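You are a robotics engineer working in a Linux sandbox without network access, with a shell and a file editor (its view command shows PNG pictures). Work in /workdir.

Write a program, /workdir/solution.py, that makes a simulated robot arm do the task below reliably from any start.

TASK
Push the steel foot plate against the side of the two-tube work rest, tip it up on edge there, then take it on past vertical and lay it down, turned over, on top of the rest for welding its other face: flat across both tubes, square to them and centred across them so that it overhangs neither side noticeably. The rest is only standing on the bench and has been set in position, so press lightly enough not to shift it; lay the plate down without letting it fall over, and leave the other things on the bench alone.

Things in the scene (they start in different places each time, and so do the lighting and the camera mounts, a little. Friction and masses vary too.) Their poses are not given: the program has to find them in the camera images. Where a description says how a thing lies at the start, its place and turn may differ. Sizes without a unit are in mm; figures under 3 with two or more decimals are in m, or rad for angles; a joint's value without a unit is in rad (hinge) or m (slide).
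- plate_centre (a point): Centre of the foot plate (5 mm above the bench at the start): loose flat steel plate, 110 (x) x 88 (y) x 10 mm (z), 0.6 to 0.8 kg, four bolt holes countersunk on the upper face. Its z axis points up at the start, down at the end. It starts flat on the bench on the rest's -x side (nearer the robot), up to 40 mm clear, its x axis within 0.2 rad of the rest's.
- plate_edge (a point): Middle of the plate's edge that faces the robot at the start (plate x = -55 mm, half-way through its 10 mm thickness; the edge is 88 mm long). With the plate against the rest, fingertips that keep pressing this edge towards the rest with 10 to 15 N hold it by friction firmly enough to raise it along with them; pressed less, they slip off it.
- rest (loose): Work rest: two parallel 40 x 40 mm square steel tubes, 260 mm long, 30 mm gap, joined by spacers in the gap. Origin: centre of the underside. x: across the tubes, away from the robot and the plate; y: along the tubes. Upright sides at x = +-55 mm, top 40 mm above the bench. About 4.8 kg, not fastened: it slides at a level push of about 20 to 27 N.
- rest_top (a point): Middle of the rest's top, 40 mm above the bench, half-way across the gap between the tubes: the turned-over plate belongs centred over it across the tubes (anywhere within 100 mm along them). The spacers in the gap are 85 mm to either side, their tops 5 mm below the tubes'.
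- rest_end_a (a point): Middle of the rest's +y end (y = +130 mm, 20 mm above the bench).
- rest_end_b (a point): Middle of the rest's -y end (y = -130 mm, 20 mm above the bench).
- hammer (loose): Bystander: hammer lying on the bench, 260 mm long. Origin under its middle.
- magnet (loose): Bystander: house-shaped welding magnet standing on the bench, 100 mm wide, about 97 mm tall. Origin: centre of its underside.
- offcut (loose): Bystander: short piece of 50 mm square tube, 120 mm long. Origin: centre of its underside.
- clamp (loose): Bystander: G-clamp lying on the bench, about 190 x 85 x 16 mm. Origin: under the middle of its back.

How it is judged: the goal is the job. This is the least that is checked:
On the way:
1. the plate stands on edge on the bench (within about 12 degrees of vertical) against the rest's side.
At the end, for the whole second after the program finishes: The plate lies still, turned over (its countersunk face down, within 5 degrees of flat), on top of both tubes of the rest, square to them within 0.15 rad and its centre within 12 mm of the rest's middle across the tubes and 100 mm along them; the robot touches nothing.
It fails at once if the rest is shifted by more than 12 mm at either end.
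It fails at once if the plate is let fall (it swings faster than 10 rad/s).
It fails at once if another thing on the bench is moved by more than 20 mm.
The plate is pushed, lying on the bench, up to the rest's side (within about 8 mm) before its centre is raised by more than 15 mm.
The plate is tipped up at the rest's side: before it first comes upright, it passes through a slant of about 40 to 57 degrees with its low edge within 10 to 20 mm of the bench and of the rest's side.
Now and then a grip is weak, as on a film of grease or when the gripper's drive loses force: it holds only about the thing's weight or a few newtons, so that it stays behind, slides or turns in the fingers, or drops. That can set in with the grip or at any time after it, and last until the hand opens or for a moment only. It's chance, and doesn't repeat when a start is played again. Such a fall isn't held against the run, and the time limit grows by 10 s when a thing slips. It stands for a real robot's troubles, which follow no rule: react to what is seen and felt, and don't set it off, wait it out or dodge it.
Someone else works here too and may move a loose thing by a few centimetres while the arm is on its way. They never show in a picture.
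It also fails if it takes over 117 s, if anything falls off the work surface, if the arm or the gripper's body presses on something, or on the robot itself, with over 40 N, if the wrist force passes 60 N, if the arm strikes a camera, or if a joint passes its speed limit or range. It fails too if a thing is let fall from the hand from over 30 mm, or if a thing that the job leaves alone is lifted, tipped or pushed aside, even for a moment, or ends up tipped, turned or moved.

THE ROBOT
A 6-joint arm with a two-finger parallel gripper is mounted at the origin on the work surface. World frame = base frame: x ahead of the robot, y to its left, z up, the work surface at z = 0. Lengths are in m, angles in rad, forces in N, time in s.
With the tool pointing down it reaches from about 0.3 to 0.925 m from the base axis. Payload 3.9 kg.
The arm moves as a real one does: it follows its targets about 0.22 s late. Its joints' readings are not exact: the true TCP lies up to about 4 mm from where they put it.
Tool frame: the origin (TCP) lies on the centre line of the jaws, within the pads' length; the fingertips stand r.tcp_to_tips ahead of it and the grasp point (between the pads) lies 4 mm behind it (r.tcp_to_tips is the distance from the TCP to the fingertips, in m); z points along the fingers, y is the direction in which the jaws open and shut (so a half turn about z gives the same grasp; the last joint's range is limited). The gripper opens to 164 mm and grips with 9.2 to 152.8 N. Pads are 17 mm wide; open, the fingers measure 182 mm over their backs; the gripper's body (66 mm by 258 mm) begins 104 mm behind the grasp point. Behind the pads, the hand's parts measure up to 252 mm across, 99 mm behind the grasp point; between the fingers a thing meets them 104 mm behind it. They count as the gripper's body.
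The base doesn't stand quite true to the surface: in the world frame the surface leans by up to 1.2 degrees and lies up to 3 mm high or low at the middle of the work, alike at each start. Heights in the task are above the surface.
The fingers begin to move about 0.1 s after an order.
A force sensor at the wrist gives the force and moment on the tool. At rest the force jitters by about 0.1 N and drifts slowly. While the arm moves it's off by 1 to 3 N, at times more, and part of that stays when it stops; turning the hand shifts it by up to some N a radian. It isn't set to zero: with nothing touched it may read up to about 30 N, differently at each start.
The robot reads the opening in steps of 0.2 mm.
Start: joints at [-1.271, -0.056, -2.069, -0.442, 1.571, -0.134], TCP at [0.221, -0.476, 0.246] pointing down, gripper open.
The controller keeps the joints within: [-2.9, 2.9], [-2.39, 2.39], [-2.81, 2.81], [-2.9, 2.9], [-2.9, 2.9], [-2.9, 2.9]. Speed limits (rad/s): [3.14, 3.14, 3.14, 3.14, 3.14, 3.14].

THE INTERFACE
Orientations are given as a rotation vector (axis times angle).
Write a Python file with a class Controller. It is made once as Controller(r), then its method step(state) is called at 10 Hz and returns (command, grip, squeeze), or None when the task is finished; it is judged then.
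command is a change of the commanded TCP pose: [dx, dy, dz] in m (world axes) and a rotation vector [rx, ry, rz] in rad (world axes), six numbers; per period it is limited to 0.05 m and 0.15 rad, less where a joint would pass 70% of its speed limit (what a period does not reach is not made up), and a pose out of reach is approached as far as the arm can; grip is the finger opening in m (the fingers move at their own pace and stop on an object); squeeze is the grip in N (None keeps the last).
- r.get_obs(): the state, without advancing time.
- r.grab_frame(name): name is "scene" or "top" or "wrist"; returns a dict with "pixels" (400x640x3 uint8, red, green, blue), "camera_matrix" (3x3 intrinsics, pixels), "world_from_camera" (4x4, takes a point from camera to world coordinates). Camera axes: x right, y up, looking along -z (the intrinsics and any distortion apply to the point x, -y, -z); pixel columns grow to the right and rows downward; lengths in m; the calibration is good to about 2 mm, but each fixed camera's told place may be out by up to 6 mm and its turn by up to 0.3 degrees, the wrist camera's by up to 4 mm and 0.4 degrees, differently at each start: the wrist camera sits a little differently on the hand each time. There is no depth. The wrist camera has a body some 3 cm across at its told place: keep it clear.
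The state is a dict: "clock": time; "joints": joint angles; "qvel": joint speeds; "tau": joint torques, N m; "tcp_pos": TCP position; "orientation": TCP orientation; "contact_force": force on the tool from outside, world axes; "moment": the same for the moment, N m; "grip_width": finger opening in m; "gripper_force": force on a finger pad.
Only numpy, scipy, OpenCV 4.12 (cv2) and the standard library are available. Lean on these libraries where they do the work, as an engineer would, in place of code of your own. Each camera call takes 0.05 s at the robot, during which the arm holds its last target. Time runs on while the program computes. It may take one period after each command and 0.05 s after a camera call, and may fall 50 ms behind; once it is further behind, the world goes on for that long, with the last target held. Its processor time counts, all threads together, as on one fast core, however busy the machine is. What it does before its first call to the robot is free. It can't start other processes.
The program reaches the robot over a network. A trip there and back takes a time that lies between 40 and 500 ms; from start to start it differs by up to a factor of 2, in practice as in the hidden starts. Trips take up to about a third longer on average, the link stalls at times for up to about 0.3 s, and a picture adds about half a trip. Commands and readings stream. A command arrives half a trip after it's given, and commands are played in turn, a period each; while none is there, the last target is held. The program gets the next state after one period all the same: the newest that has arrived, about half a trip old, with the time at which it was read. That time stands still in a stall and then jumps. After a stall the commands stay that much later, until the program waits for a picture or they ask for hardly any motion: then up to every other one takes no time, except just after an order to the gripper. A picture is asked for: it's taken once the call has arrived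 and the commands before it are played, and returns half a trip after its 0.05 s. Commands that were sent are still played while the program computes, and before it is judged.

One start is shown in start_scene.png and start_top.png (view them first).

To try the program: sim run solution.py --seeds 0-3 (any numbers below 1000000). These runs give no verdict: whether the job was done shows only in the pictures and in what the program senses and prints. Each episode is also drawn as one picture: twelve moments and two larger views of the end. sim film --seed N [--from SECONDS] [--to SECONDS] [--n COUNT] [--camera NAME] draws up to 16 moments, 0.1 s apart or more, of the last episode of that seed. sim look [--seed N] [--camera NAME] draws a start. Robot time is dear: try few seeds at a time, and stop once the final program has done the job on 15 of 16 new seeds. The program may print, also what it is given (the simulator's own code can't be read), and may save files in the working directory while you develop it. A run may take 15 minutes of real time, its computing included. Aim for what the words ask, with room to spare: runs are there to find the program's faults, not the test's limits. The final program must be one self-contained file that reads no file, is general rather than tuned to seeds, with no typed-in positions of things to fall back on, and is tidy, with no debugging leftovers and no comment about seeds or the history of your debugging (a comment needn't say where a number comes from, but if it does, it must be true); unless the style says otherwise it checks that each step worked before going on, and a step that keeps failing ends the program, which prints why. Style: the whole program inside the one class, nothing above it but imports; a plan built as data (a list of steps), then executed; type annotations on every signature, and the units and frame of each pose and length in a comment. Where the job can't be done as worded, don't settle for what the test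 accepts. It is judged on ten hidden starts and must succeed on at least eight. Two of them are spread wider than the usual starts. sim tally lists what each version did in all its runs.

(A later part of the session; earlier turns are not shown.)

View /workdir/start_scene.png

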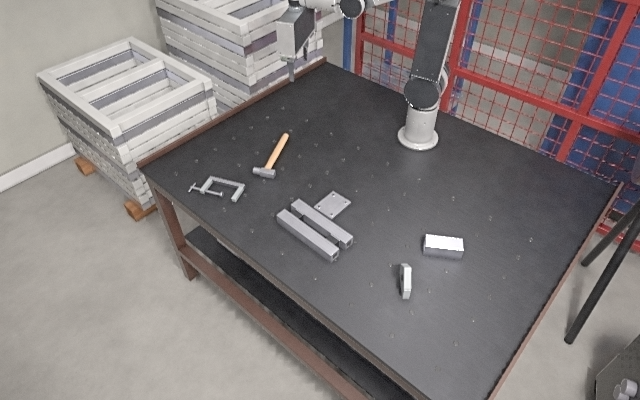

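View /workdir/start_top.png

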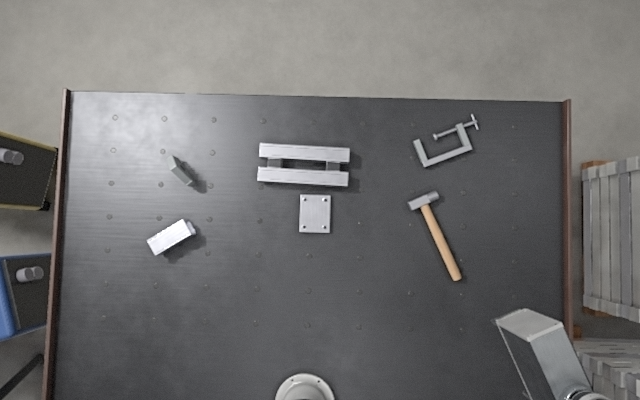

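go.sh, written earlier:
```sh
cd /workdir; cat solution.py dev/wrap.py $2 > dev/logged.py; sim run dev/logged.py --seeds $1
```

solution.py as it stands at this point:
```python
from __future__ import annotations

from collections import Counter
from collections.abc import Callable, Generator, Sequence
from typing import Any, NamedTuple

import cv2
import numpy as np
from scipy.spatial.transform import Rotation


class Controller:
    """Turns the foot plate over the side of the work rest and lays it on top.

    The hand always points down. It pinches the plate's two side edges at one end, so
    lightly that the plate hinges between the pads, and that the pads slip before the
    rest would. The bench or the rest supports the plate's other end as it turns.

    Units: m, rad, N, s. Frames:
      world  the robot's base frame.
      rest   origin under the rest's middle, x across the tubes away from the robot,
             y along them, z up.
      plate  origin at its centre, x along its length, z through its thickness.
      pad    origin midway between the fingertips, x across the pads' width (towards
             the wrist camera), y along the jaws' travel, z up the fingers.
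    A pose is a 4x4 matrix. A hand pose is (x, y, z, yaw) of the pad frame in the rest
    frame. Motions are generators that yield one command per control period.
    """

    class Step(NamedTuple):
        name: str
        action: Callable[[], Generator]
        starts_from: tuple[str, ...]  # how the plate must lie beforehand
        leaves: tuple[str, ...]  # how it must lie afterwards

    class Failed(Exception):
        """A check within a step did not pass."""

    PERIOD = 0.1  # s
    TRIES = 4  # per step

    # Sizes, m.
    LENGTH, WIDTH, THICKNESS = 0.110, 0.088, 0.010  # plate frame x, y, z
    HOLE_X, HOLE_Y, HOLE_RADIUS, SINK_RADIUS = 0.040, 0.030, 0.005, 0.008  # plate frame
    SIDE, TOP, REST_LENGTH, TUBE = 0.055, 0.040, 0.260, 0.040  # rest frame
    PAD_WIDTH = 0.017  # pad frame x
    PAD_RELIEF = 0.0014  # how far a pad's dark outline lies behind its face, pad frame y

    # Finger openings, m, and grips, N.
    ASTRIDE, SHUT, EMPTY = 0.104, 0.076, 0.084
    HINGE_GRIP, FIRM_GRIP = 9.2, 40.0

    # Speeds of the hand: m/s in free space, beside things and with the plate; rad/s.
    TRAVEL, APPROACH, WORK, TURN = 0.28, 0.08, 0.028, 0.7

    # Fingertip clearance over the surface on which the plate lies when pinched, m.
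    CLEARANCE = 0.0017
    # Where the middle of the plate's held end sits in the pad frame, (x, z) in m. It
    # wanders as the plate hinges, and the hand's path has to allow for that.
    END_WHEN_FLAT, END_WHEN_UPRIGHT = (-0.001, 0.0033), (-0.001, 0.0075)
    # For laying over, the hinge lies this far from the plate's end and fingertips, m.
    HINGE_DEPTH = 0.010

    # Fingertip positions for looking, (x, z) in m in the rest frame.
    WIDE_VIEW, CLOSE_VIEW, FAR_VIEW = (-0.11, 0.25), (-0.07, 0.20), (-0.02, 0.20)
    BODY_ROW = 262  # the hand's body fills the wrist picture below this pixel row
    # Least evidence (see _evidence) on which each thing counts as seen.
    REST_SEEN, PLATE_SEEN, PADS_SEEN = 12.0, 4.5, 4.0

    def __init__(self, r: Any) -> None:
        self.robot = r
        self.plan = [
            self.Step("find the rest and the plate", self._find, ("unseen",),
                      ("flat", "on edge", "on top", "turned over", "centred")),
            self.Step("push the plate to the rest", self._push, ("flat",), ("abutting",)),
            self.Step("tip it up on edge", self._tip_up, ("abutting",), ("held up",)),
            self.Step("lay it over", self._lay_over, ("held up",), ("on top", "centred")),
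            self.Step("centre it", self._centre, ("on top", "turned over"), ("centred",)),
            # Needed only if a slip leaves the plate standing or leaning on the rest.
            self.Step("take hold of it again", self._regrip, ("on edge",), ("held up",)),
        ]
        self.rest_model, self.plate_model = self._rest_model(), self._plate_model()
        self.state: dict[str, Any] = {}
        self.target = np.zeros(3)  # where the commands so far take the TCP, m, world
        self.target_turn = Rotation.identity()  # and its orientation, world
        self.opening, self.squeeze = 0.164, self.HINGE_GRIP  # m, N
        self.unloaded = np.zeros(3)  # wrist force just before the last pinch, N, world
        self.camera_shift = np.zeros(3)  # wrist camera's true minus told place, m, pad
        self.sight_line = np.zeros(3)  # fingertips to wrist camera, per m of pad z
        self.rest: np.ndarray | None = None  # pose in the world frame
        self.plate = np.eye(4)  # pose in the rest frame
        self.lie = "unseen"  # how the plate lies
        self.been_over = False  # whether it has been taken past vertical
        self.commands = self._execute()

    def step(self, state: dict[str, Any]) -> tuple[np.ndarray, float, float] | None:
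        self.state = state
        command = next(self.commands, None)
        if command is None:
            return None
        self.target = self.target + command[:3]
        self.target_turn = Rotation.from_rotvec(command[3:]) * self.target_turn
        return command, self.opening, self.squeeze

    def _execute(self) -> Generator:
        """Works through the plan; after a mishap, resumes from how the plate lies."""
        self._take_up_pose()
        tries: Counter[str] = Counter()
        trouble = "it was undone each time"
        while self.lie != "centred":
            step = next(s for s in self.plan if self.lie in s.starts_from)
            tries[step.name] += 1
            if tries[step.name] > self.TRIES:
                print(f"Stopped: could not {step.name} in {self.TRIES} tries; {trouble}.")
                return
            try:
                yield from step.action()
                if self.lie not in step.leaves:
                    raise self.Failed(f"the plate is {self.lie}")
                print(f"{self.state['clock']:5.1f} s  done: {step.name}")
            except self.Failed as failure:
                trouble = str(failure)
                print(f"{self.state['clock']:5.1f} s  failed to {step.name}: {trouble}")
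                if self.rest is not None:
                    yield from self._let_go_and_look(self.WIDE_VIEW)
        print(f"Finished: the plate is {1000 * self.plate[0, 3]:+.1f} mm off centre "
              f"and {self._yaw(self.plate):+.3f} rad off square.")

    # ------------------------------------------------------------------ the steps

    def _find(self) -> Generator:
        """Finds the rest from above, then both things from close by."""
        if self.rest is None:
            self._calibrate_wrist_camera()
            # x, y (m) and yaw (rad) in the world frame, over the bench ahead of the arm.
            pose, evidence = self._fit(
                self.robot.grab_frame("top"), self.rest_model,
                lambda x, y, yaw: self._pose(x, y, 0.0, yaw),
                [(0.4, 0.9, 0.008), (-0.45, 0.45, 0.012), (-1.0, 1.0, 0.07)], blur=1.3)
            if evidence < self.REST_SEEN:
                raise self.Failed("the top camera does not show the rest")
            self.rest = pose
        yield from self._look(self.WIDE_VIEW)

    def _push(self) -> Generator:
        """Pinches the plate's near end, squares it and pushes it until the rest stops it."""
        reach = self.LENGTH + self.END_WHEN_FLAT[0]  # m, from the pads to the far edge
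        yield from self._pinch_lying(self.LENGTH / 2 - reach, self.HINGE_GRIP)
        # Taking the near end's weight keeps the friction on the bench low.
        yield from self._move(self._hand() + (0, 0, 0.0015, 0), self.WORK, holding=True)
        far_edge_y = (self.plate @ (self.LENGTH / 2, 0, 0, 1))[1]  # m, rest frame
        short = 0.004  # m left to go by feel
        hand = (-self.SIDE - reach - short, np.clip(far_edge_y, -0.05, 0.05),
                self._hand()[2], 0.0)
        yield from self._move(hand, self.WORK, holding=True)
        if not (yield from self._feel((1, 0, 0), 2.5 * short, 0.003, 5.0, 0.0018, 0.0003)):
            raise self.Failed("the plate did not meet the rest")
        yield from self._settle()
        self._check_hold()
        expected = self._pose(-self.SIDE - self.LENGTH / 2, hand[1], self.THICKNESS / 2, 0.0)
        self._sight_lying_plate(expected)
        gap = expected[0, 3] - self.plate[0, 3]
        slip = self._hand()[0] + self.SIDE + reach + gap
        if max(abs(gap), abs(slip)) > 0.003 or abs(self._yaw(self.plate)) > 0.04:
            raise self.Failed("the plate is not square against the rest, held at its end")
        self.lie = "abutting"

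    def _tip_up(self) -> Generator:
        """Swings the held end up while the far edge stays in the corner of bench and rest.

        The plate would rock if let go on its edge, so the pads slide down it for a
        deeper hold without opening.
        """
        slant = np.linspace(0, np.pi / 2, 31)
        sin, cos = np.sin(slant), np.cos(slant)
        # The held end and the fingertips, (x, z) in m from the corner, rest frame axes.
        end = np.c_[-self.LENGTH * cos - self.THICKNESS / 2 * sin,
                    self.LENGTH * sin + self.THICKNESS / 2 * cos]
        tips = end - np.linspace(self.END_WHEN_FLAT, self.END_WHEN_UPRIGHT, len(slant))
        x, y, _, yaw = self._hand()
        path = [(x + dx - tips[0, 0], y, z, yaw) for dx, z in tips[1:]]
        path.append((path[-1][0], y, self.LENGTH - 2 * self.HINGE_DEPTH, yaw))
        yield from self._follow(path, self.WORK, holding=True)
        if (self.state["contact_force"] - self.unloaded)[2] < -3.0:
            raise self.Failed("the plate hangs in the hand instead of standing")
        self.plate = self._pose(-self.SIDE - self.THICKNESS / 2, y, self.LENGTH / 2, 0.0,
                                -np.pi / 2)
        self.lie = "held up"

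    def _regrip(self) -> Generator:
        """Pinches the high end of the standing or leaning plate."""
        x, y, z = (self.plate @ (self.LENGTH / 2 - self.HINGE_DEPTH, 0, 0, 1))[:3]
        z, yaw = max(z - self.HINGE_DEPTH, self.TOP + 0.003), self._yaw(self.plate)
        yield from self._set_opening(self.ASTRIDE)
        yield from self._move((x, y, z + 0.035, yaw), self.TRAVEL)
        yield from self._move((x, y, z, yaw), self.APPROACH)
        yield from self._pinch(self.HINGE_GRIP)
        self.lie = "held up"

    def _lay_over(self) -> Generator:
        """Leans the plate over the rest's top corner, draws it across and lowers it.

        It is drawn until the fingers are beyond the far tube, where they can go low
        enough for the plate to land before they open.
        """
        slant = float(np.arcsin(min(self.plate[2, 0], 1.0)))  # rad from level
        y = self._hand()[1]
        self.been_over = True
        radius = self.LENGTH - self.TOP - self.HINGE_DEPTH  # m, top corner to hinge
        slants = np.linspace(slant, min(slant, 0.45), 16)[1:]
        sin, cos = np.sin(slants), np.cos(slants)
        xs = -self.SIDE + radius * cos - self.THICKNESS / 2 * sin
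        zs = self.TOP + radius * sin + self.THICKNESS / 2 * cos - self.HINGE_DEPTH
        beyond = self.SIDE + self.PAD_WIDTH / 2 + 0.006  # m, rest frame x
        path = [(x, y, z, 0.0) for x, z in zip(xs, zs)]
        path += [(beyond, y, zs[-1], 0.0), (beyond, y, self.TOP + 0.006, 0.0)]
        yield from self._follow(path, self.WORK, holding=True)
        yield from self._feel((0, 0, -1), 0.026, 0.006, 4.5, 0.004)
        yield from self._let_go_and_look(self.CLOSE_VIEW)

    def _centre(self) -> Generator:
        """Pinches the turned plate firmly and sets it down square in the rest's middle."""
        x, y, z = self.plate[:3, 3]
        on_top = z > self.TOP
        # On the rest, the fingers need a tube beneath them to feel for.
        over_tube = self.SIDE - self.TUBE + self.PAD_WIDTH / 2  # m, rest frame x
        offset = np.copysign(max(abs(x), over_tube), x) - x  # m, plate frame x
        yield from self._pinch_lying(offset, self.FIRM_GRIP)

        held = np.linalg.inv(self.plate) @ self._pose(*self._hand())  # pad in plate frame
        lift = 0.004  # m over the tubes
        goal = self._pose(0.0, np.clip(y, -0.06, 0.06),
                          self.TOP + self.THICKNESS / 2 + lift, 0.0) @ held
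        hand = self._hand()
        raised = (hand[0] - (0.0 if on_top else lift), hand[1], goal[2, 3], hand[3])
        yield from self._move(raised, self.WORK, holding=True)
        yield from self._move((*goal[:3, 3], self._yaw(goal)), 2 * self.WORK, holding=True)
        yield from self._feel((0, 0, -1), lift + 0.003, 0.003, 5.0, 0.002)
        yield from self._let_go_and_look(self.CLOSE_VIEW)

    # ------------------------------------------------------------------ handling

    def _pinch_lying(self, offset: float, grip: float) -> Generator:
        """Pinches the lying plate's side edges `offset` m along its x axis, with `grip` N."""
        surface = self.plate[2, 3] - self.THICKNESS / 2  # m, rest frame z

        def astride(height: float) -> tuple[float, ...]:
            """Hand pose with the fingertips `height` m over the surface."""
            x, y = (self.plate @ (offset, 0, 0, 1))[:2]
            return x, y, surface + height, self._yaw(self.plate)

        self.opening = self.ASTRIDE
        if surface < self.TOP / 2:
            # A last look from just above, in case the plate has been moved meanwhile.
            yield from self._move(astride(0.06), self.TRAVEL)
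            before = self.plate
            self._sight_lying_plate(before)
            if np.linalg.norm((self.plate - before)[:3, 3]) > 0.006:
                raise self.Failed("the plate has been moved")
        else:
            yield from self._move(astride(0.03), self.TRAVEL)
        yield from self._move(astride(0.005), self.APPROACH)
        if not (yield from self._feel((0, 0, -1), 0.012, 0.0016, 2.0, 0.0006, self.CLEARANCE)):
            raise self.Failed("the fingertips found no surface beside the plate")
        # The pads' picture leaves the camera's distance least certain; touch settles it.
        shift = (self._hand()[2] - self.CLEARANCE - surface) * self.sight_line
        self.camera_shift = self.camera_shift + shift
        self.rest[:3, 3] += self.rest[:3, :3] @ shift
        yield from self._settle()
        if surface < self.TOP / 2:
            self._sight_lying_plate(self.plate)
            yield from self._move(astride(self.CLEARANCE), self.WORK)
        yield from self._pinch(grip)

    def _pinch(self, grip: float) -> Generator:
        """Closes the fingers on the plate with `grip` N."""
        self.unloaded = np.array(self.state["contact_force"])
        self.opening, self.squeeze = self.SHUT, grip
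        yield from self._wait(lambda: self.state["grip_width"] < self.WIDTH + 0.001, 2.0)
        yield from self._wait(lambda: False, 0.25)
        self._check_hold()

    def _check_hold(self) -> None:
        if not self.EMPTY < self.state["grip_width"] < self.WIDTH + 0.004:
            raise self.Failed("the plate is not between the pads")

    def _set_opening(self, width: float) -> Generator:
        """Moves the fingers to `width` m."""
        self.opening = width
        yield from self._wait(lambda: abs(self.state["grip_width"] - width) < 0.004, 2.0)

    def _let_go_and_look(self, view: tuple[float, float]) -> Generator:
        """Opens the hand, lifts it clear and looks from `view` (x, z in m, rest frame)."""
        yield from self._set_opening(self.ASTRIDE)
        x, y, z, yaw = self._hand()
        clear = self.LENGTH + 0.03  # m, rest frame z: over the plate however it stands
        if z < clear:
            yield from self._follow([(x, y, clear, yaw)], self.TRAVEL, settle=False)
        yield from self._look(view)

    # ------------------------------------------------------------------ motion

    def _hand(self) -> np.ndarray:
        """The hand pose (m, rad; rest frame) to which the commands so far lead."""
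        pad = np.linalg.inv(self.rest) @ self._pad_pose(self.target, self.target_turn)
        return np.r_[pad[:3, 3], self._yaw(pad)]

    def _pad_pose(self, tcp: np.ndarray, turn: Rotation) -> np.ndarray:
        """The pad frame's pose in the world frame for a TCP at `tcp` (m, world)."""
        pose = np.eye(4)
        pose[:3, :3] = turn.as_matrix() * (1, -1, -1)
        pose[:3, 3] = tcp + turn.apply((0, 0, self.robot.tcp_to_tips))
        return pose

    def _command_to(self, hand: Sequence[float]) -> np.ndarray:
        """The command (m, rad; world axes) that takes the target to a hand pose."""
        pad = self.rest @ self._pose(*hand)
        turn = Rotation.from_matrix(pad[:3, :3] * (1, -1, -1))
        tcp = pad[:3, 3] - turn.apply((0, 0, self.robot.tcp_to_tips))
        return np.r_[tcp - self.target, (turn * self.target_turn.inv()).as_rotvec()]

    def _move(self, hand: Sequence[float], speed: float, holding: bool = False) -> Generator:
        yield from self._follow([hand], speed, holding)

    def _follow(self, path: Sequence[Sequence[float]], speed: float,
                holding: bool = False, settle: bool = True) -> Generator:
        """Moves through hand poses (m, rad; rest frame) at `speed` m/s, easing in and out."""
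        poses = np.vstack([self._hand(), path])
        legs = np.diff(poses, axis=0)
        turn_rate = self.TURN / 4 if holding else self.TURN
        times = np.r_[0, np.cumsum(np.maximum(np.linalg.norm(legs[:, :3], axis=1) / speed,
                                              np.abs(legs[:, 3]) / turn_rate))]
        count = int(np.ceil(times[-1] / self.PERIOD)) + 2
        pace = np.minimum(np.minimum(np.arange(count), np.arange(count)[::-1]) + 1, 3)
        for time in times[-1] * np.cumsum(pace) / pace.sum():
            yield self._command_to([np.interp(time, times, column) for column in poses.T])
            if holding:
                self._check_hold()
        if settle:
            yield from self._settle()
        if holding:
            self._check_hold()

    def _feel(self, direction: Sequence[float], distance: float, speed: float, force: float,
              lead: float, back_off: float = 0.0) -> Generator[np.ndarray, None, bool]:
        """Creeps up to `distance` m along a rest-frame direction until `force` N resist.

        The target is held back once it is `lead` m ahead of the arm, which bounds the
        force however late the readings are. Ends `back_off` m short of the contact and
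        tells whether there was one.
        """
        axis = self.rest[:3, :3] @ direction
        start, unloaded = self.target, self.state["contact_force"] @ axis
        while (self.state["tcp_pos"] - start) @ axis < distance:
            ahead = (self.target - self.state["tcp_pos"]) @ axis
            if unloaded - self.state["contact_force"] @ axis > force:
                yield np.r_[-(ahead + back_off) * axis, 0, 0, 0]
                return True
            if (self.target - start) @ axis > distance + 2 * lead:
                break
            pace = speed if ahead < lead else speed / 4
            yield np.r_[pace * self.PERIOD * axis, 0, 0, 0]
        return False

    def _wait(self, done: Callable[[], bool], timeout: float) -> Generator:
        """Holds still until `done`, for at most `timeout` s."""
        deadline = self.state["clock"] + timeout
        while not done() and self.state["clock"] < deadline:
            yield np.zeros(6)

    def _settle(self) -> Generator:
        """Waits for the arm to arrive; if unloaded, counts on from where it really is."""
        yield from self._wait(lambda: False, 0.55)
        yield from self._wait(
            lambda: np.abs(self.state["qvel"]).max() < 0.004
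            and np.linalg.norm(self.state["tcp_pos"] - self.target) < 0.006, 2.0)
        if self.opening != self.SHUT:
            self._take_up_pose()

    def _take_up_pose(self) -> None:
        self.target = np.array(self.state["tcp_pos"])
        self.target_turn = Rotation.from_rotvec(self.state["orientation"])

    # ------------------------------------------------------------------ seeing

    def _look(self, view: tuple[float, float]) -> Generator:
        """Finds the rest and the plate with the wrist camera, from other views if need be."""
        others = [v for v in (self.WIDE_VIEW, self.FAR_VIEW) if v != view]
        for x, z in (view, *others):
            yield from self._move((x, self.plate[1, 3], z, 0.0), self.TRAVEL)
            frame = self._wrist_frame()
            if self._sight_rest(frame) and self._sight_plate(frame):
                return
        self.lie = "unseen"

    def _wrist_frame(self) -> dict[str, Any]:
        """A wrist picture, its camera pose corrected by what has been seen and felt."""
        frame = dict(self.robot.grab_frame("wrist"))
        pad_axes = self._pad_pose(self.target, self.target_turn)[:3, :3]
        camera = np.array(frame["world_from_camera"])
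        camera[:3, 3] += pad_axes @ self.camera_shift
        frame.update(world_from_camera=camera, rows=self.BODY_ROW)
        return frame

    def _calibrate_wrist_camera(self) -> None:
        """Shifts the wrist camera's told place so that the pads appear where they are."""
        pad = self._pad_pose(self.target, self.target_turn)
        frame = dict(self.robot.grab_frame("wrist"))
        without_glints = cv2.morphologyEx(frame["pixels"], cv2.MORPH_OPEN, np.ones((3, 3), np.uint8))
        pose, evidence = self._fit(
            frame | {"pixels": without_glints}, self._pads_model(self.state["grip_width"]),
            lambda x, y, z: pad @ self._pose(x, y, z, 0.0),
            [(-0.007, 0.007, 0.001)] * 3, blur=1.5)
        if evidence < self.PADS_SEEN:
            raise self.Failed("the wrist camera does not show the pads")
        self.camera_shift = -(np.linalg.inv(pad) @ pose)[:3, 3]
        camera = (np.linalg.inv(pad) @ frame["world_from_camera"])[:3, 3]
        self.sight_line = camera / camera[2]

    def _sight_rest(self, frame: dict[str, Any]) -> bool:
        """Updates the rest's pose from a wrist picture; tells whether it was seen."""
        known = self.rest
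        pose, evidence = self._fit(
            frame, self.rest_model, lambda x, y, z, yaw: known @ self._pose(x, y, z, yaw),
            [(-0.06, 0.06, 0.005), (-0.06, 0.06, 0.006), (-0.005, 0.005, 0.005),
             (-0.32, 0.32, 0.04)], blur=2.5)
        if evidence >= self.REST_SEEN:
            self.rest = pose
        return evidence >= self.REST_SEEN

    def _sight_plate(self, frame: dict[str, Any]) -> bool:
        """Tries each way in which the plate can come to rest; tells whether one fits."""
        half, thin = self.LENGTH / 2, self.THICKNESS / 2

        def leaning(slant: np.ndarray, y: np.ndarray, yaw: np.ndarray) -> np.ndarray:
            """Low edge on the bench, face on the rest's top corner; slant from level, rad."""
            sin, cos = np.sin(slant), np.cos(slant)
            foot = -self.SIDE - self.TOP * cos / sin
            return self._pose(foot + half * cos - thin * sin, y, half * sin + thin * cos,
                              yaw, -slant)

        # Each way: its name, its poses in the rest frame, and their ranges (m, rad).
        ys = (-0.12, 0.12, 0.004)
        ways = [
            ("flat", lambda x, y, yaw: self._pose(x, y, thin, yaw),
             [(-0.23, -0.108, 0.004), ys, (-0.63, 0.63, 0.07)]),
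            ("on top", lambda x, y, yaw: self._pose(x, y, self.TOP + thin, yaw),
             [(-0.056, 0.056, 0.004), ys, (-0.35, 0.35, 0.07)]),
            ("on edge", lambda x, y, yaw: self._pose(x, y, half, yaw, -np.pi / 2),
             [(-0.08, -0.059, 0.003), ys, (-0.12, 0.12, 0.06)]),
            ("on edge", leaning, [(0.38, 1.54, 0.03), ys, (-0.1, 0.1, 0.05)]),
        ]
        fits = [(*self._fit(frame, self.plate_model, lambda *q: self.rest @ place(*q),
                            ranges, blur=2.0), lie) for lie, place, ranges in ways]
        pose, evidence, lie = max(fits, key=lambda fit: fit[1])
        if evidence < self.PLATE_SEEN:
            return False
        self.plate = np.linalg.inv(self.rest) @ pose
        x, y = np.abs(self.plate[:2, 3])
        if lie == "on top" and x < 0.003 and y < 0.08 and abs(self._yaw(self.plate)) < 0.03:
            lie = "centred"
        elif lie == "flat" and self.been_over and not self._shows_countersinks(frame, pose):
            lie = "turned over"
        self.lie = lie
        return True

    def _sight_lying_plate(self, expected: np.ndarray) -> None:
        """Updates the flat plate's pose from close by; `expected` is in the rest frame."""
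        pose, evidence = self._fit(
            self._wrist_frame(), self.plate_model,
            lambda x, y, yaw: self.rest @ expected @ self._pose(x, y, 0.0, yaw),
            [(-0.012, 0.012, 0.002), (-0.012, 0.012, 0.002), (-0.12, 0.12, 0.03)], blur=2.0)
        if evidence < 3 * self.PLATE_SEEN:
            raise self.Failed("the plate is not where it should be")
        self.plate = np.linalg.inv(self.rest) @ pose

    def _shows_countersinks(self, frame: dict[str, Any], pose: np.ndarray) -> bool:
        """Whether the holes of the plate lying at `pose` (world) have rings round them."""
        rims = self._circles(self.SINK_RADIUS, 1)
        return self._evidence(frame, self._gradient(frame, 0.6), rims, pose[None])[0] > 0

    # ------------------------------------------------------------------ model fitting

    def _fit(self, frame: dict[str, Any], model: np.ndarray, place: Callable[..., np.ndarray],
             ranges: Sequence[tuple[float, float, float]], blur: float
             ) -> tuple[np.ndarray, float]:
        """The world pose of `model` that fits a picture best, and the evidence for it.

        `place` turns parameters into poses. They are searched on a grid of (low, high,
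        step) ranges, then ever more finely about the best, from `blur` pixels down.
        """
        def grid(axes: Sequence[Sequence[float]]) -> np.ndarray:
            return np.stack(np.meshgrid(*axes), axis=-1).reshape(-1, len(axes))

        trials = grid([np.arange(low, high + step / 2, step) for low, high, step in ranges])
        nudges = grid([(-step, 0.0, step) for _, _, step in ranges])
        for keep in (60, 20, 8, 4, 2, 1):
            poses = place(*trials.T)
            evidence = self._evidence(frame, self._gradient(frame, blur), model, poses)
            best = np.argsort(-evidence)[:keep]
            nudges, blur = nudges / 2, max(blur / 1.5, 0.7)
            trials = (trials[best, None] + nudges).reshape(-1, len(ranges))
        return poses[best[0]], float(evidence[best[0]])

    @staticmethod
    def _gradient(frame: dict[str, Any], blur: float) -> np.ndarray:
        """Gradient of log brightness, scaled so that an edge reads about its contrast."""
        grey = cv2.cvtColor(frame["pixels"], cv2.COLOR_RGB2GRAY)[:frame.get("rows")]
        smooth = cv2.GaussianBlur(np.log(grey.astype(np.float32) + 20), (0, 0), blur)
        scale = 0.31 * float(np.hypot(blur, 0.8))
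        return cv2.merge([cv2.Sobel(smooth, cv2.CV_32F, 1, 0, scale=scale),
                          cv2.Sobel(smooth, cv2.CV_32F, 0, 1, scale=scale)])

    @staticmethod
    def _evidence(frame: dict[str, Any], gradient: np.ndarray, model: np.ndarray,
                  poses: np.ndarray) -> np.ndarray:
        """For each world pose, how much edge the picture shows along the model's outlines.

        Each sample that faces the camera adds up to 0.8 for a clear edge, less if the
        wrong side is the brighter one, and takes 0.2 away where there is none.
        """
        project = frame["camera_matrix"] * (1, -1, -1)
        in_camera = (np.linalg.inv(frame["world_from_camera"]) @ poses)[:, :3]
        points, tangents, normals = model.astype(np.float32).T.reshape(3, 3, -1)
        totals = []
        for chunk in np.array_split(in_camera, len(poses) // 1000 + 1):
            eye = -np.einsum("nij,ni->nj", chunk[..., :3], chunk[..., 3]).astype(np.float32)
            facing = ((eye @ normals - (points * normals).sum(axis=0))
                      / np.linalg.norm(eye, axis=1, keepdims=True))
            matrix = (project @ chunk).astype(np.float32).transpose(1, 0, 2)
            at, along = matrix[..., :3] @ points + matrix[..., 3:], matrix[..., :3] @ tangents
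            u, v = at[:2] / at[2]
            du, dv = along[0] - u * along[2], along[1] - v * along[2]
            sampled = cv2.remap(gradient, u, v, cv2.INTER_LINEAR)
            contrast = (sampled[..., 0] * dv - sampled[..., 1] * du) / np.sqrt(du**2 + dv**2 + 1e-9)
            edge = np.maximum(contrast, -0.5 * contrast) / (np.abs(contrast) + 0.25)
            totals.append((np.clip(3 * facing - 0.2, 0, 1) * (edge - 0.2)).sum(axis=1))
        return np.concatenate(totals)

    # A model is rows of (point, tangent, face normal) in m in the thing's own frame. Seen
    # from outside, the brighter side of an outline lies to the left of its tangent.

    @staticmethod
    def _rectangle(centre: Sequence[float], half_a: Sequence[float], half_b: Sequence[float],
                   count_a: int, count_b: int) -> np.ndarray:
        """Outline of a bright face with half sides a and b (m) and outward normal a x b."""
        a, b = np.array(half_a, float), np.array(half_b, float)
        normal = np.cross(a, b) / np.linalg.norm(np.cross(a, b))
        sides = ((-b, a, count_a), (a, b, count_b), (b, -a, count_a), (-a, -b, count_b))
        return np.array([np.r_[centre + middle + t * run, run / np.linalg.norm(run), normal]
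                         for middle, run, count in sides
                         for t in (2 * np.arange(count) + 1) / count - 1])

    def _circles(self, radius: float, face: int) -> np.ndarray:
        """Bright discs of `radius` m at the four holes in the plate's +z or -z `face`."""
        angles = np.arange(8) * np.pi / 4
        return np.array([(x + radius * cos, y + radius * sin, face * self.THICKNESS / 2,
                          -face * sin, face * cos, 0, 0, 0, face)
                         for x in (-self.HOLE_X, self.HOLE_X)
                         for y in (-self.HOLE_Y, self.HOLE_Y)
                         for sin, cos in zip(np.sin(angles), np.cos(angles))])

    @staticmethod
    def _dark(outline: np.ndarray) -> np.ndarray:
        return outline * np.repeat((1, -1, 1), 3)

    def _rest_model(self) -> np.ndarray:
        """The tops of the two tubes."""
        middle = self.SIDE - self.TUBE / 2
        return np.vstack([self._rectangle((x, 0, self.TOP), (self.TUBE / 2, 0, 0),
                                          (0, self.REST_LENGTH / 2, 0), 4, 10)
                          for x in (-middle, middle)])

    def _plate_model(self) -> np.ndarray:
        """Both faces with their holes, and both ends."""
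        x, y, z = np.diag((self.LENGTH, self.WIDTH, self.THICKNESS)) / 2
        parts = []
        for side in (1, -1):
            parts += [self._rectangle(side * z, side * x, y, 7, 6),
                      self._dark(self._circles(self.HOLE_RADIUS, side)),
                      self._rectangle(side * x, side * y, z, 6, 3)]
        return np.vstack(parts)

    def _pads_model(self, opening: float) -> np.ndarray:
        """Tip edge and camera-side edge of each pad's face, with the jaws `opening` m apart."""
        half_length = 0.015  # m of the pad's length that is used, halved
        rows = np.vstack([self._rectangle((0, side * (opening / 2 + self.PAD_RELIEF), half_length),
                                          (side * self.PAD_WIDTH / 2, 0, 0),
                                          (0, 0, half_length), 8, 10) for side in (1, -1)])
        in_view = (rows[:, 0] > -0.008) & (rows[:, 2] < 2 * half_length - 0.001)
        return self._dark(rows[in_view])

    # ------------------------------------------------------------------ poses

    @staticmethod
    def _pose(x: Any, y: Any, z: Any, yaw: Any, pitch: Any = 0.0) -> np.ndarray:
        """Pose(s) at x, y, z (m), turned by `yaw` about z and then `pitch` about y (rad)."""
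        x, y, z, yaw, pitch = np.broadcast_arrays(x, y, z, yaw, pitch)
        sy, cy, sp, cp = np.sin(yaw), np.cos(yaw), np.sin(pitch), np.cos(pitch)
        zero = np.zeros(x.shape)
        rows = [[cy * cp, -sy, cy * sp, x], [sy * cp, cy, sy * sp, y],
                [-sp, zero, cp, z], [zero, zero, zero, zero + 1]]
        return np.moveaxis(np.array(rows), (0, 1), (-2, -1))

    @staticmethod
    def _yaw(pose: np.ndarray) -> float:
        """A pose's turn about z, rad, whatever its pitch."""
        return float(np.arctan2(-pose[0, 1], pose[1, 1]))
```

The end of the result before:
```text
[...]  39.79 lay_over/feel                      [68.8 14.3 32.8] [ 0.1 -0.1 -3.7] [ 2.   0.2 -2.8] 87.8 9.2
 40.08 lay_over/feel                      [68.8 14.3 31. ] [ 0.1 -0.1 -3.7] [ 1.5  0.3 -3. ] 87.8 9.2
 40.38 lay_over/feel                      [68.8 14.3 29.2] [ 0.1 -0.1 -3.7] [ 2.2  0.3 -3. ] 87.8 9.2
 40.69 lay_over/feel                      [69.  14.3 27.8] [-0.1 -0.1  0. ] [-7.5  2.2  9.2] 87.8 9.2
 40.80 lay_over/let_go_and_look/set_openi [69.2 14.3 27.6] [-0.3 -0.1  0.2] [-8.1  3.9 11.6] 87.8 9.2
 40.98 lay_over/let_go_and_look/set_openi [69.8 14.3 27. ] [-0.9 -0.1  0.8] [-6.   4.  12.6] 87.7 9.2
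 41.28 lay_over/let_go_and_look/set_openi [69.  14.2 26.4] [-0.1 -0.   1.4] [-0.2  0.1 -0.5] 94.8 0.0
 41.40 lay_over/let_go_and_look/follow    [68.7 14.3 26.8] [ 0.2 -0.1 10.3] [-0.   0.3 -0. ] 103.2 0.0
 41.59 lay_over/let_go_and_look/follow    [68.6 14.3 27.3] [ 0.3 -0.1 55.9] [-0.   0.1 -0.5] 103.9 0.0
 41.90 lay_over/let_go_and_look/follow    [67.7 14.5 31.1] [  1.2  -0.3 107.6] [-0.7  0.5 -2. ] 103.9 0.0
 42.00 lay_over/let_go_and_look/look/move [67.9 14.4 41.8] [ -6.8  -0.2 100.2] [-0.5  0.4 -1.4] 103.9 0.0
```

```bash
cd /workdir; sim film --seed 2 --from 24 --to 29.7 --n 4 --camera wrist; sim film --seed 2 --from 31.0 --to 33.7 --n 4 --camera wrist;  sim film --seed 2 --from 34.6 --to 40.6 --n 4 --camera wrist; python3 - <<'E'
import cv2,numpy as np
out=[]
for i in (9,10,11):
    im=cv2.imread(f'/workdir/pics/part_{i}_2.png');h,w=im.shape[0]//2,im.shape[1]//2
    for r in(0,1):
        for c in(0,1):
            t=im[r*h:(r+1)*h,c*w:(c+1)*w];out.append(cv2.resize(t[int(h*.57):int(h*.75),int(w*.31):int(w*.48)],None,fx=5,fy=5,interpolation=cv2.INTER_CUBIC))
cv2.imwrite('/workdir/dev/a.png',np.vstack([np.hstack(out[i:i+4]) for i in(0,4,8)]))
E
```

View /workdir/dev/a.png

```text
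picture: /workdir/pics/part_9_2.png
picture: /workdir/pics/part_10_2.png
picture: /workdir/pics/part_11_2.png
```

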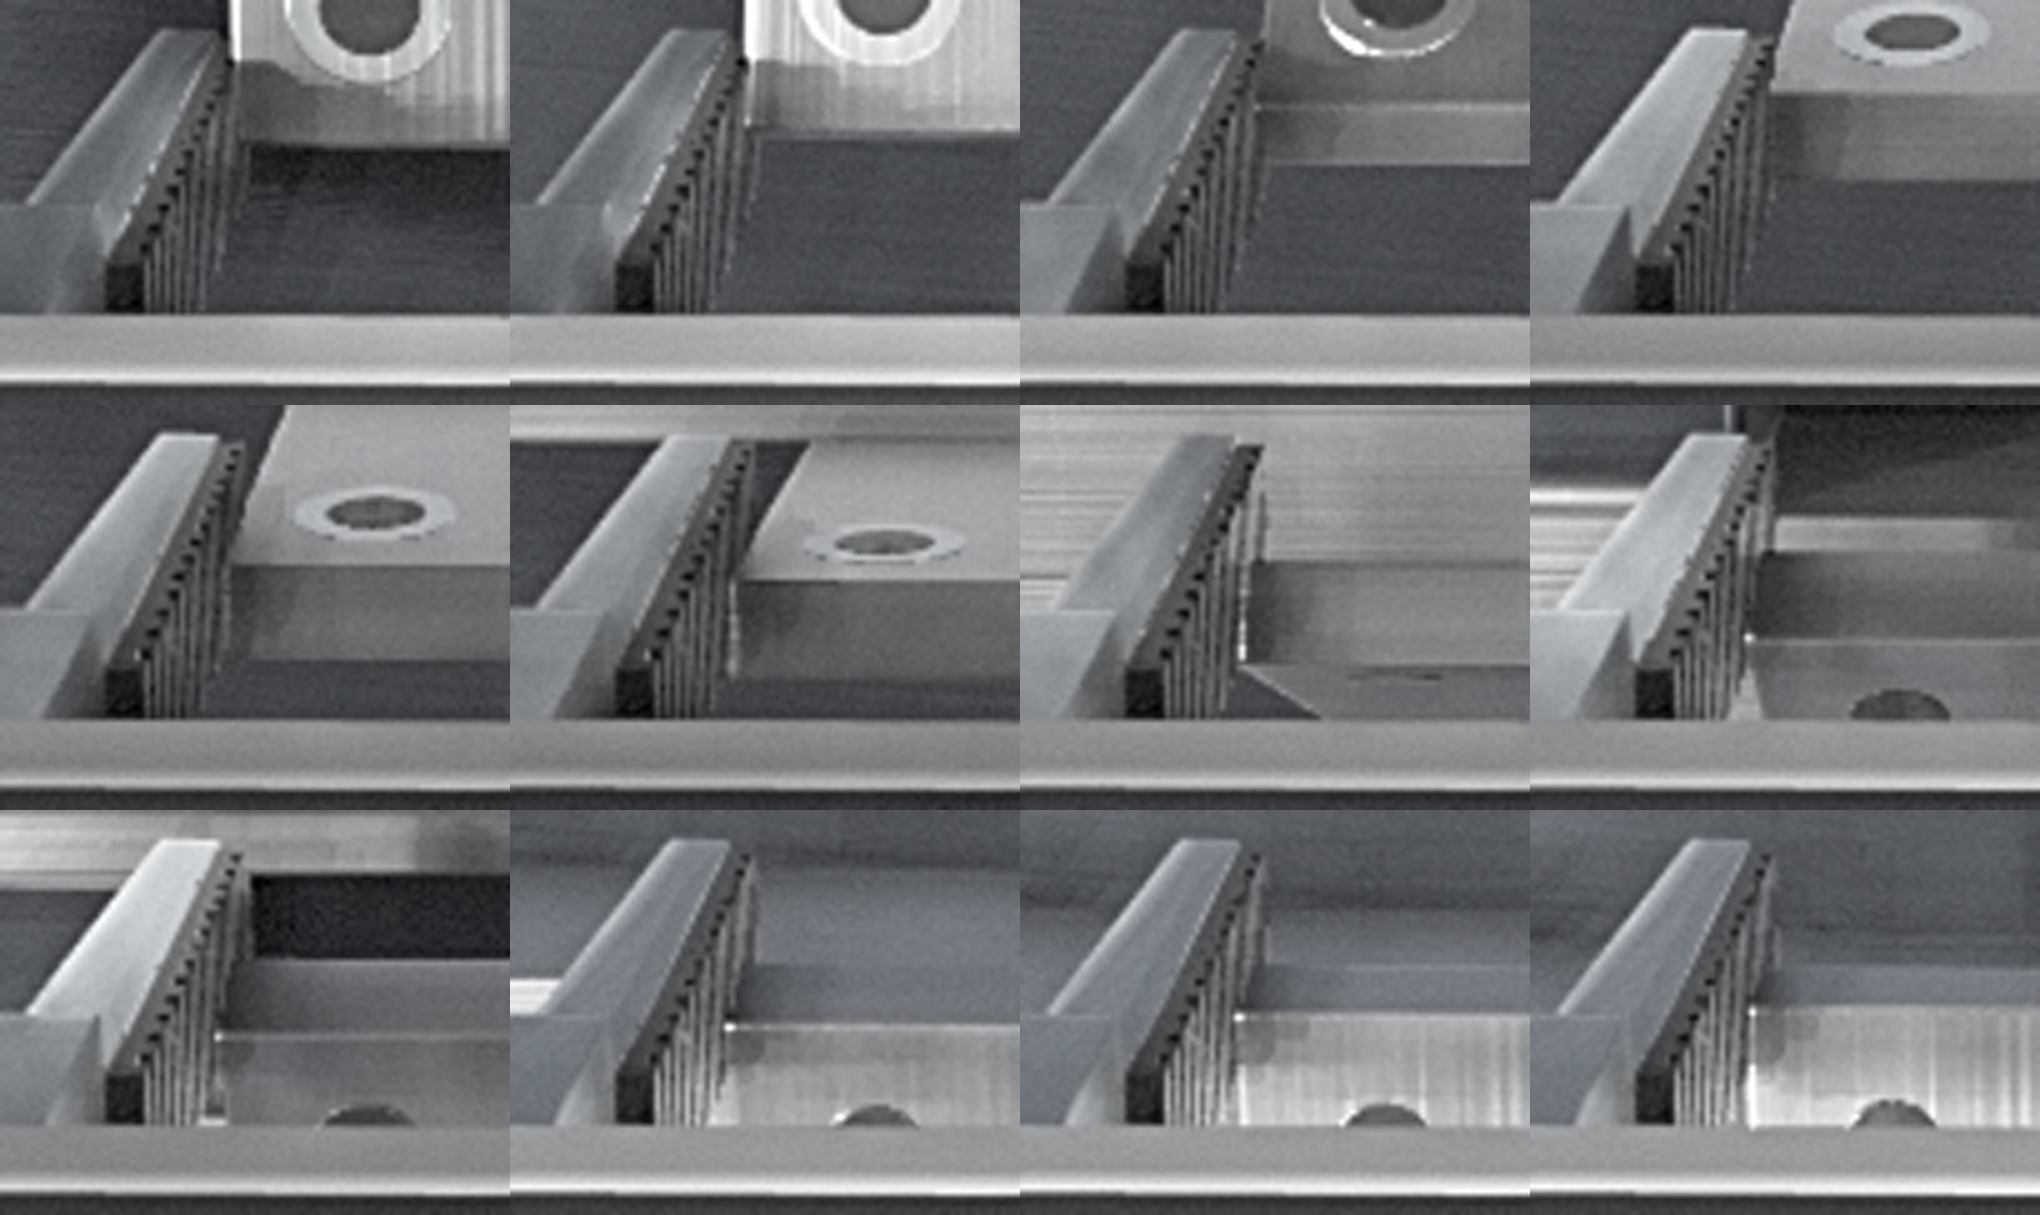

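```bash
cd /workdir && python3 - <<'E'
s=open('solution.py').read()
def rep(a,b):
    global s
    assert s.count(a)==1,(s.count(a),a)
    s=s.replace(a,b)
rep('''    # For laying over, the hinge lies this far from the plate's end and fingertips, m.
    HINGE_DEPTH = 0.010
''','''    # For laying over, the hinge is this far from the plate's end and above the fingertips, m.
    HINGE_FROM_END, HINGE_HEIGHT = 0.004, 0.015
    # The arm gives by about this much, forwards and up, while the pads slide down, m.
    GIVE = 0.003
''')
rep('''        path.append((path[-1][0], y, self.LENGTH - 2 * self.HINGE_DEPTH, yaw))
''','''        deep = self.LENGTH - self.HINGE_FROM_END - self.HINGE_HEIGHT  # m, rest frame z
        path.append((path[-1][0] - self.GIVE, y, deep - self.GIVE, yaw))
''')
rep("self.LENGTH / 2 - self.HINGE_DEPTH","self.LENGTH / 2 - self.HINGE_FROM_END")
rep("max(z - self.HINGE_DEPTH,","max(z - self.HINGE_HEIGHT,")
rep("self.TOP - self.HINGE_DEPTH","self.TOP - self.HINGE_FROM_END")
rep("cos - self.HINGE_DEPTH","cos - self.HINGE_HEIGHT")
rep("16)[1:]","16)")
open('solution.py','w').write(s)
E
bash dev/go.sh 9,10,13,15 | grep -v "near\|done: find"
```

```text
seed 9: ran (62.73 s, 1.24 s of it while the program computed)
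  peaks (forces smoothed over 0.04 s; joint_speed as a share of its limit): {'wrist_N': 24.56, 'joint_speed': 0.32}
  printed:
    log /workdir/dev/logs/1799226552198.pkl
          [look 4.2] flat plate [-130.5   41.4    5. ] yaw 0.166 slant 0 rest [610.1  -0.1  -2.2] 0.444 cam [-0.   1.7 -1.2] ev [9.9, 31.8, 28.6, 32.2, 2.1, 3.6, 3.9, 'ring 2.8']
     23.7 s  done: push the plate to the rest
     31.6 s  done: tip it up on edge
          [look 43.9] on top plate [15.5 50.3 45. ] yaw -0.002 slant 0 rest [609.9  -0.4  -2.6] 0.443 cam [-0.3  1.7 -2.1] ev [21.1, -2.8, 27.8, -2.2, 3.8, 'ring -4.8']
     43.9 s  done: lay it over
          [look 60.6] centred plate [ 0.1 49.4 45. ] yaw 0.000 slant 0 rest [610.6   0.1  -0.9] 0.442 cam [-0.1  1.7 -1.4] ev [21.2, -3.4, 28.0, -2.0, 3.9, 'ring -4.6']
     60.6 s  done: centre it
    Finished: the plate is +0.1 mm off centre and +0.000 rad off square.
seed 10: ran (62.86 s, 1.18 s of it while the program computed)
  peaks (forces smoothed over 0.04 s; joint_speed as a share of its limit): {'wrist_N': 22.94, 'joint_speed': 0.28}
  printed:
    log /workdir/dev/logs/1799226552171.pkl
          [look 4.0] flat plate [-135.5  -36.6    5. ] yaw 0.140 slant 0 rest [662.7 -90.1  -2. ] -0.147 cam [ 2.7 -2.9  2. ] ev [11.6, 29.0, 28.5, 34.4, 4.1, 3.6, 4.7, 'ring 5.5']
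     23.7 s  done: push the plate to the rest
     31.6 s  done: tip it up on edge
          [look 43.8] on top plate [ 15.5 -28.2  45. ] yaw -0.002 slant 0 rest [663.  -89.8  -3.1] -0.144 cam [ 2.2 -3.   0.8] ev [20.2, -1.7, 27.9, -1.8, 3.1, 'ring -4.1']
     43.8 s  done: lay it over
          [look 60.6] centred plate [  0.7 -27.7  45. ] yaw -0.004 slant 0 rest [663.1 -90.2  -2.1] -0.143 cam [ 2.4 -2.9  1.3] ev [21.8, -0.5, 30.2, -1.4, 3.6, 'ring -4.1']
     60.6 s  done: centre it
    Finished: the plate is +0.7 mm off centre and -0.004 rad off square.
seed 13: ran (60.27 s, 1.09 s of it while the program computed)
  peaks (forces smoothed over 0.04 s; joint_speed as a share of its limit): {'wrist_N': 22.37, 'joint_speed': 0.29}
  printed:
    log /workdir/dev/logs/1799226552200.pkl
          [look 4.4] flat plate [-145.9   44.     5. ] yaw -0.199 slant 0 rest [654.5 138.1  -0.5] -0.016 cam [ 0.6  2.5 -1.7] ev [11.2, 28.6, 27.6, 33.7, 2.6, 2.8, 4.3, 'ring -0.1']
     22.7 s  done: push the plate to the rest
     30.4 s  done: tip it up on edge
          [look 42.7] on top plate [16.4 33.6 45. ] yaw -0.002 slant 0 rest [654.  138.3  -1.4] -0.013 cam [ 0.1  2.4 -3. ] ev [20.8, -0.9, 30.1, -0.5, 5.4, 'ring -4.5']
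     42.7 s  done: lay it over
          [look 58.2] centred plate [ 0.4 32.9 45. ] yaw -0.002 slant 0 rest [654.2 138.1  -0.3] -0.015 cam [ 0.2  2.5 -2.8] ev [22.0, -2.3, 30.0, -1.0, 4.7, 'ring -4.6']
     58.2 s  done: centre it
    Finished: the plate is +0.4 mm off centre and -0.002 rad off square.
seed 15: ran (59.12 s, 1.05 s of it while the program computed)
  peaks (forces smoothed over 0.04 s; joint_speed as a share of its limit): {'wrist_N': 23.96, 'joint_speed': 0.35}
  printed:
    log /workdir/dev/logs/1799226552325.pkl
          [look 4.4] flat plate [-134.2  -36.     5. ] yaw -0.059 slant 0 rest [573.6 138.3  -3.3] -0.321 cam [ 0.3 -3.7 -3.9] ev [8.8, 30.1, 29.8, 33.0, 2.3, 4.0, 4.0, 'ring 2.1']
     21.4 s  done: push the plate to the rest
     29.1 s  done: tip it up on edge
          [look 41.4] on top plate [ 16.4 -39.1  45. ] yaw -0.000 slant 0 rest [573.7 138.3  -2.4] -0.319 cam [ 0.7 -3.7 -2.9] ev [23.4, -0.8, 29.7, -0.9, 5.4, 'ring -4.6']
     41.4 s  done: lay it over
          [look 57.1] centred plate [  0.  -39.1  45. ] yaw 0.000 slant 0 rest [574.1 138.1  -1.1] -0.318 cam [ 0.8 -3.7 -2.3] ev [23.9, -1.8, 29.9, -0.9, 4.6, 'ring -4.5']
     57.1 s  done: centre it
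    Finished: the plate is +0.0 mm off centre and +0.000 rad off square.
seed 9 drawn, picture: /workdir/pics/film_10_9.png
seed 10 drawn, picture: /workdir/pics/film_10_10.png
seed 13 drawn, picture: /workdir/pics/film_10_13.png
seed 15 drawn, picture: /workdir/pics/film_10_15.png
4 run
```

```bash
cd /workdir && cat > dev/mishapA.py <<'E'

_Logged = Controller
class Controller(_Logged):
    n=0; m=0; LEAN=.62
    def _lay_over(s):
        s.n+=1
        if s.n==1:
            x,y,z,_=s._hand(); yield from s._move((x+.001,y,z+.003,0),s.WORK,True); s.been_over=True
            raise s.Failed('TEST left standing')
        if s.n==2:
            y=s._hand()[1]; ph=np.linspace(1.5,s.LEAN,14); sn,cs=np.sin(ph),np.cos(ph)
            yield from s._follow([(-.055-.04*c/a+.105*c-.005*a,y,.105*a+.005*c-.0155,0) for a,c in zip(sn,cs)],s.WORK,True)
            raise s.Failed('TEST left leaning')
        yield from super()._lay_over()
E
cat > dev/mishapB.py <<'E'

_Logged = Controller
class Controller(_Logged):
    n=0; m=0
    def _tip_up(s):
        s.n+=1
        if s.n==1:
            yield from s._move(s._hand()-(0,0,.0012,0),s.WORK,True)
            raise s.Failed('TEST left flat')
        yield from super()._tip_up()
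    def _centre(s):
        s.m+=1
        if s.m==1:
            yield from s._pinch_lying(0.,s.FIRM_GRIP)
            x,y,z,a=s._hand()
            yield from s._follow([(x,y,z+.01,0),(-.125,y+.01,z+.01,.2),(-.125,y+.01,.006,.2)],.06,True)
            yield from s._feel((0,0,-1),.008,.003,5.,.002)
            raise s.Failed('TEST left turned over on the bench')
        yield from super()._centre()
E
bash dev/go.sh 4 dev/mishapA.py | grep -v "near\|done: find"; bash dev/go.sh 5 dev/mishapB.py | grep -v "near\|done: find"
```

```text
seed 4: ran (115.95 s, 2.2 s of it while the program computed)
  peaks (forces smoothed over 0.04 s; joint_speed as a share of its limit): {'wrist_N': 20.77, 'joint_speed': 0.38}
  printed:
    log /workdir/dev/logs/1799226619817.pkl
          [look 3.6] flat plate [-133.7  -12.6    5. ] yaw -0.131 slant 0 rest [608.2 -68.9  -2.8] -0.346 cam [-0.6 -0.   2.8] ev [9.0, 30.5, 29.2, 32.5, 2.6, 3.7, 3.4, 'ring 3.0']
     21.3 s  failed to push the plate to the rest: the plate did not meet the rest
          [look 24.1] flat plate [-131.   -18.6    5. ] yaw 0.013 slant 0 rest [607.9 -68.8  -3. ] -0.344 cam [-0.6 -0.   2.8] ev [29.1, 32.7, 3.9, 3.5, 6.6, 'ring 3.3']
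     41.2 s  failed to push the plate to the rest: the plate did not meet the rest
          [look 44.2] flat plate [-130.7  -17.7    5. ] yaw -0.002 slant 0 rest [608.1 -68.8  -3.2] -0.347 cam [-0.6  0.   2.9] ev [28.9, 32.5, 3.5, 3.6, 7.5, 'ring 3.3']
     60.5 s  done: push the plate to the rest
     68.0 s  done: tip it up on edge
     69.1 s  failed to lay it over: TEST left standing
          [look 71.6] on edge plate [-59.7 -16.2  55. ] yaw 0.004 slant 90 rest [608.1 -68.8  -2.1] -0.346 cam [-0.5  0.   3.2] ev [27.3, -2.1, 1.2, 8.5, 8.5, 'ring 0.0']
     76.0 s  done: take hold of it again
     79.3 s  failed to lay it over: TEST left leaning
          [look 82.0] on edge plate [-67.3 -17.   37. ] yaw 0.000 slant 37 rest [608.1 -68.8  -2.7] -0.344 cam [-0.5  0.   3.2] ev [26.2, -2.9, 1.6, 0.1, 17.1, 'ring -4.8']
     86.7 s  done: take hold of it again
          [look 97.4] on top plate [ 17.9 -17.1  45. ] yaw 0.004 slant 0 rest [608.  -68.6  -2.3] -0.348 cam [-0.5  0.   3.2] ev [21.5, -2.6, 27.7, -2.9, 3.0, 'ring -5.1']
     97.4 s  done: lay it over
          [look 114.0] centred plate [  0.1 -16.9  45. ] yaw -0.002 slant 0 rest [608.3 -68.9  -1.8] -0.347 cam [-0.6  0.   2.9] ev [22.5, -2.9, 29.8, -2.7, 3.3, 'ring -4.6']
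    114.0 s  done: centre it
    Finished: the plate is +0.1 mm off centre and -0.002 rad off square.
seed 4 drawn, picture: /workdir/pics/film_11_4.png
1 run
seed 5: ran (121.71 s, 2.04 s of it while the program computed)
  peaks (forces smoothed over 0.04 s; joint_speed as a share of its limit): {'wrist_N': 30.41, 'joint_speed': 0.37}
  printed:
    log /workdir/dev/logs/1799226755919.pkl
          [look 4.1] flat plate [-146.4  -12.2    5. ] yaw -0.179 slant 0 rest [621.6 -22.7  -1.7] -0.395 cam [-2.4  1.1  1.6] ev [10.8, 31.0, 29.4, 34.3, 3.6, 1.9, 5.0, 'ring 2.4']
     22.9 s  done: push the plate to the rest
     24.3 s  failed to tip it up on edge: TEST left flat
          [look 27.3] flat plate [-110.1  -22.4    5. ] yaw -0.002 slant 0 rest [621.2 -22.5  -2.7] -0.396 cam [-2.6  1.1  0.8] ev [28.3, 30.0, 4.1, 2.2, 18.6, 'ring 5.1']
     44.9 s  done: push the plate to the rest
     52.7 s  done: tip it up on edge
          [look 65.3] on top plate [ 16.4 -22.4  45. ] yaw -0.007 slant 0 rest [621.6 -22.5  -2.1] -0.392 cam [-2.6  1.1  0.9] ev [21.2, 0.4, 28.9, 0.2, 5.7, 'ring -4.5']
     65.3 s  done: lay it over
     79.6 s  failed to centre it: TEST left turned over on the bench
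          [look 82.5] turned over plate [-124.1  -13.5    5. ] yaw 0.201 slant 0 rest [621.2 -22.8  -2.8] -0.395 cam [-2.7  1.1  0.7] ev [29.8, 32.6, 5.7, 3.8, 4.9, 'ring -4.8']
     91.8 s  failed to centre it: the plate is not where it should be
          [look 94.6] turned over plate [-124.5  -13.5    5. ] yaw 0.199 slant 0 rest [621.8 -22.6  -2.3] -0.392 cam [-2.6  1.1  1. ] ev [29.4, 32.8, 6.0, 4.2, 5.0, 'ring -4.6']
    104.5 s  failed to centre it: the plate is not where it should be
          [look 107.3] turned over plate [-123.9  -13.9    5. ] yaw 0.203 slant 0 rest [621.2 -22.6  -2.2] -0.396 cam [-2.6  1.1  0.9] ev [29.1, 32.8, 5.9, 3.9, 4.8, 'ring -4.6']
    116.9 s  failed to centre it: the plate is not where it should be
          [look 119.6] turned over plate [-123.9  -13.9    5. ] yaw 0.201 slant 0 rest [621.1 -22.5  -2.5] -0.396 cam [-2.7  1.1  0.6] ev [29.4, 32.7, 5.9, 3.8, 4.8, 'ring -4.9']
    Stopped: could not centre it in 4 tries; the plate is not where it should be.
seed 5 drawn, picture: /workdir/pics/film_12_5.png
1 run
```

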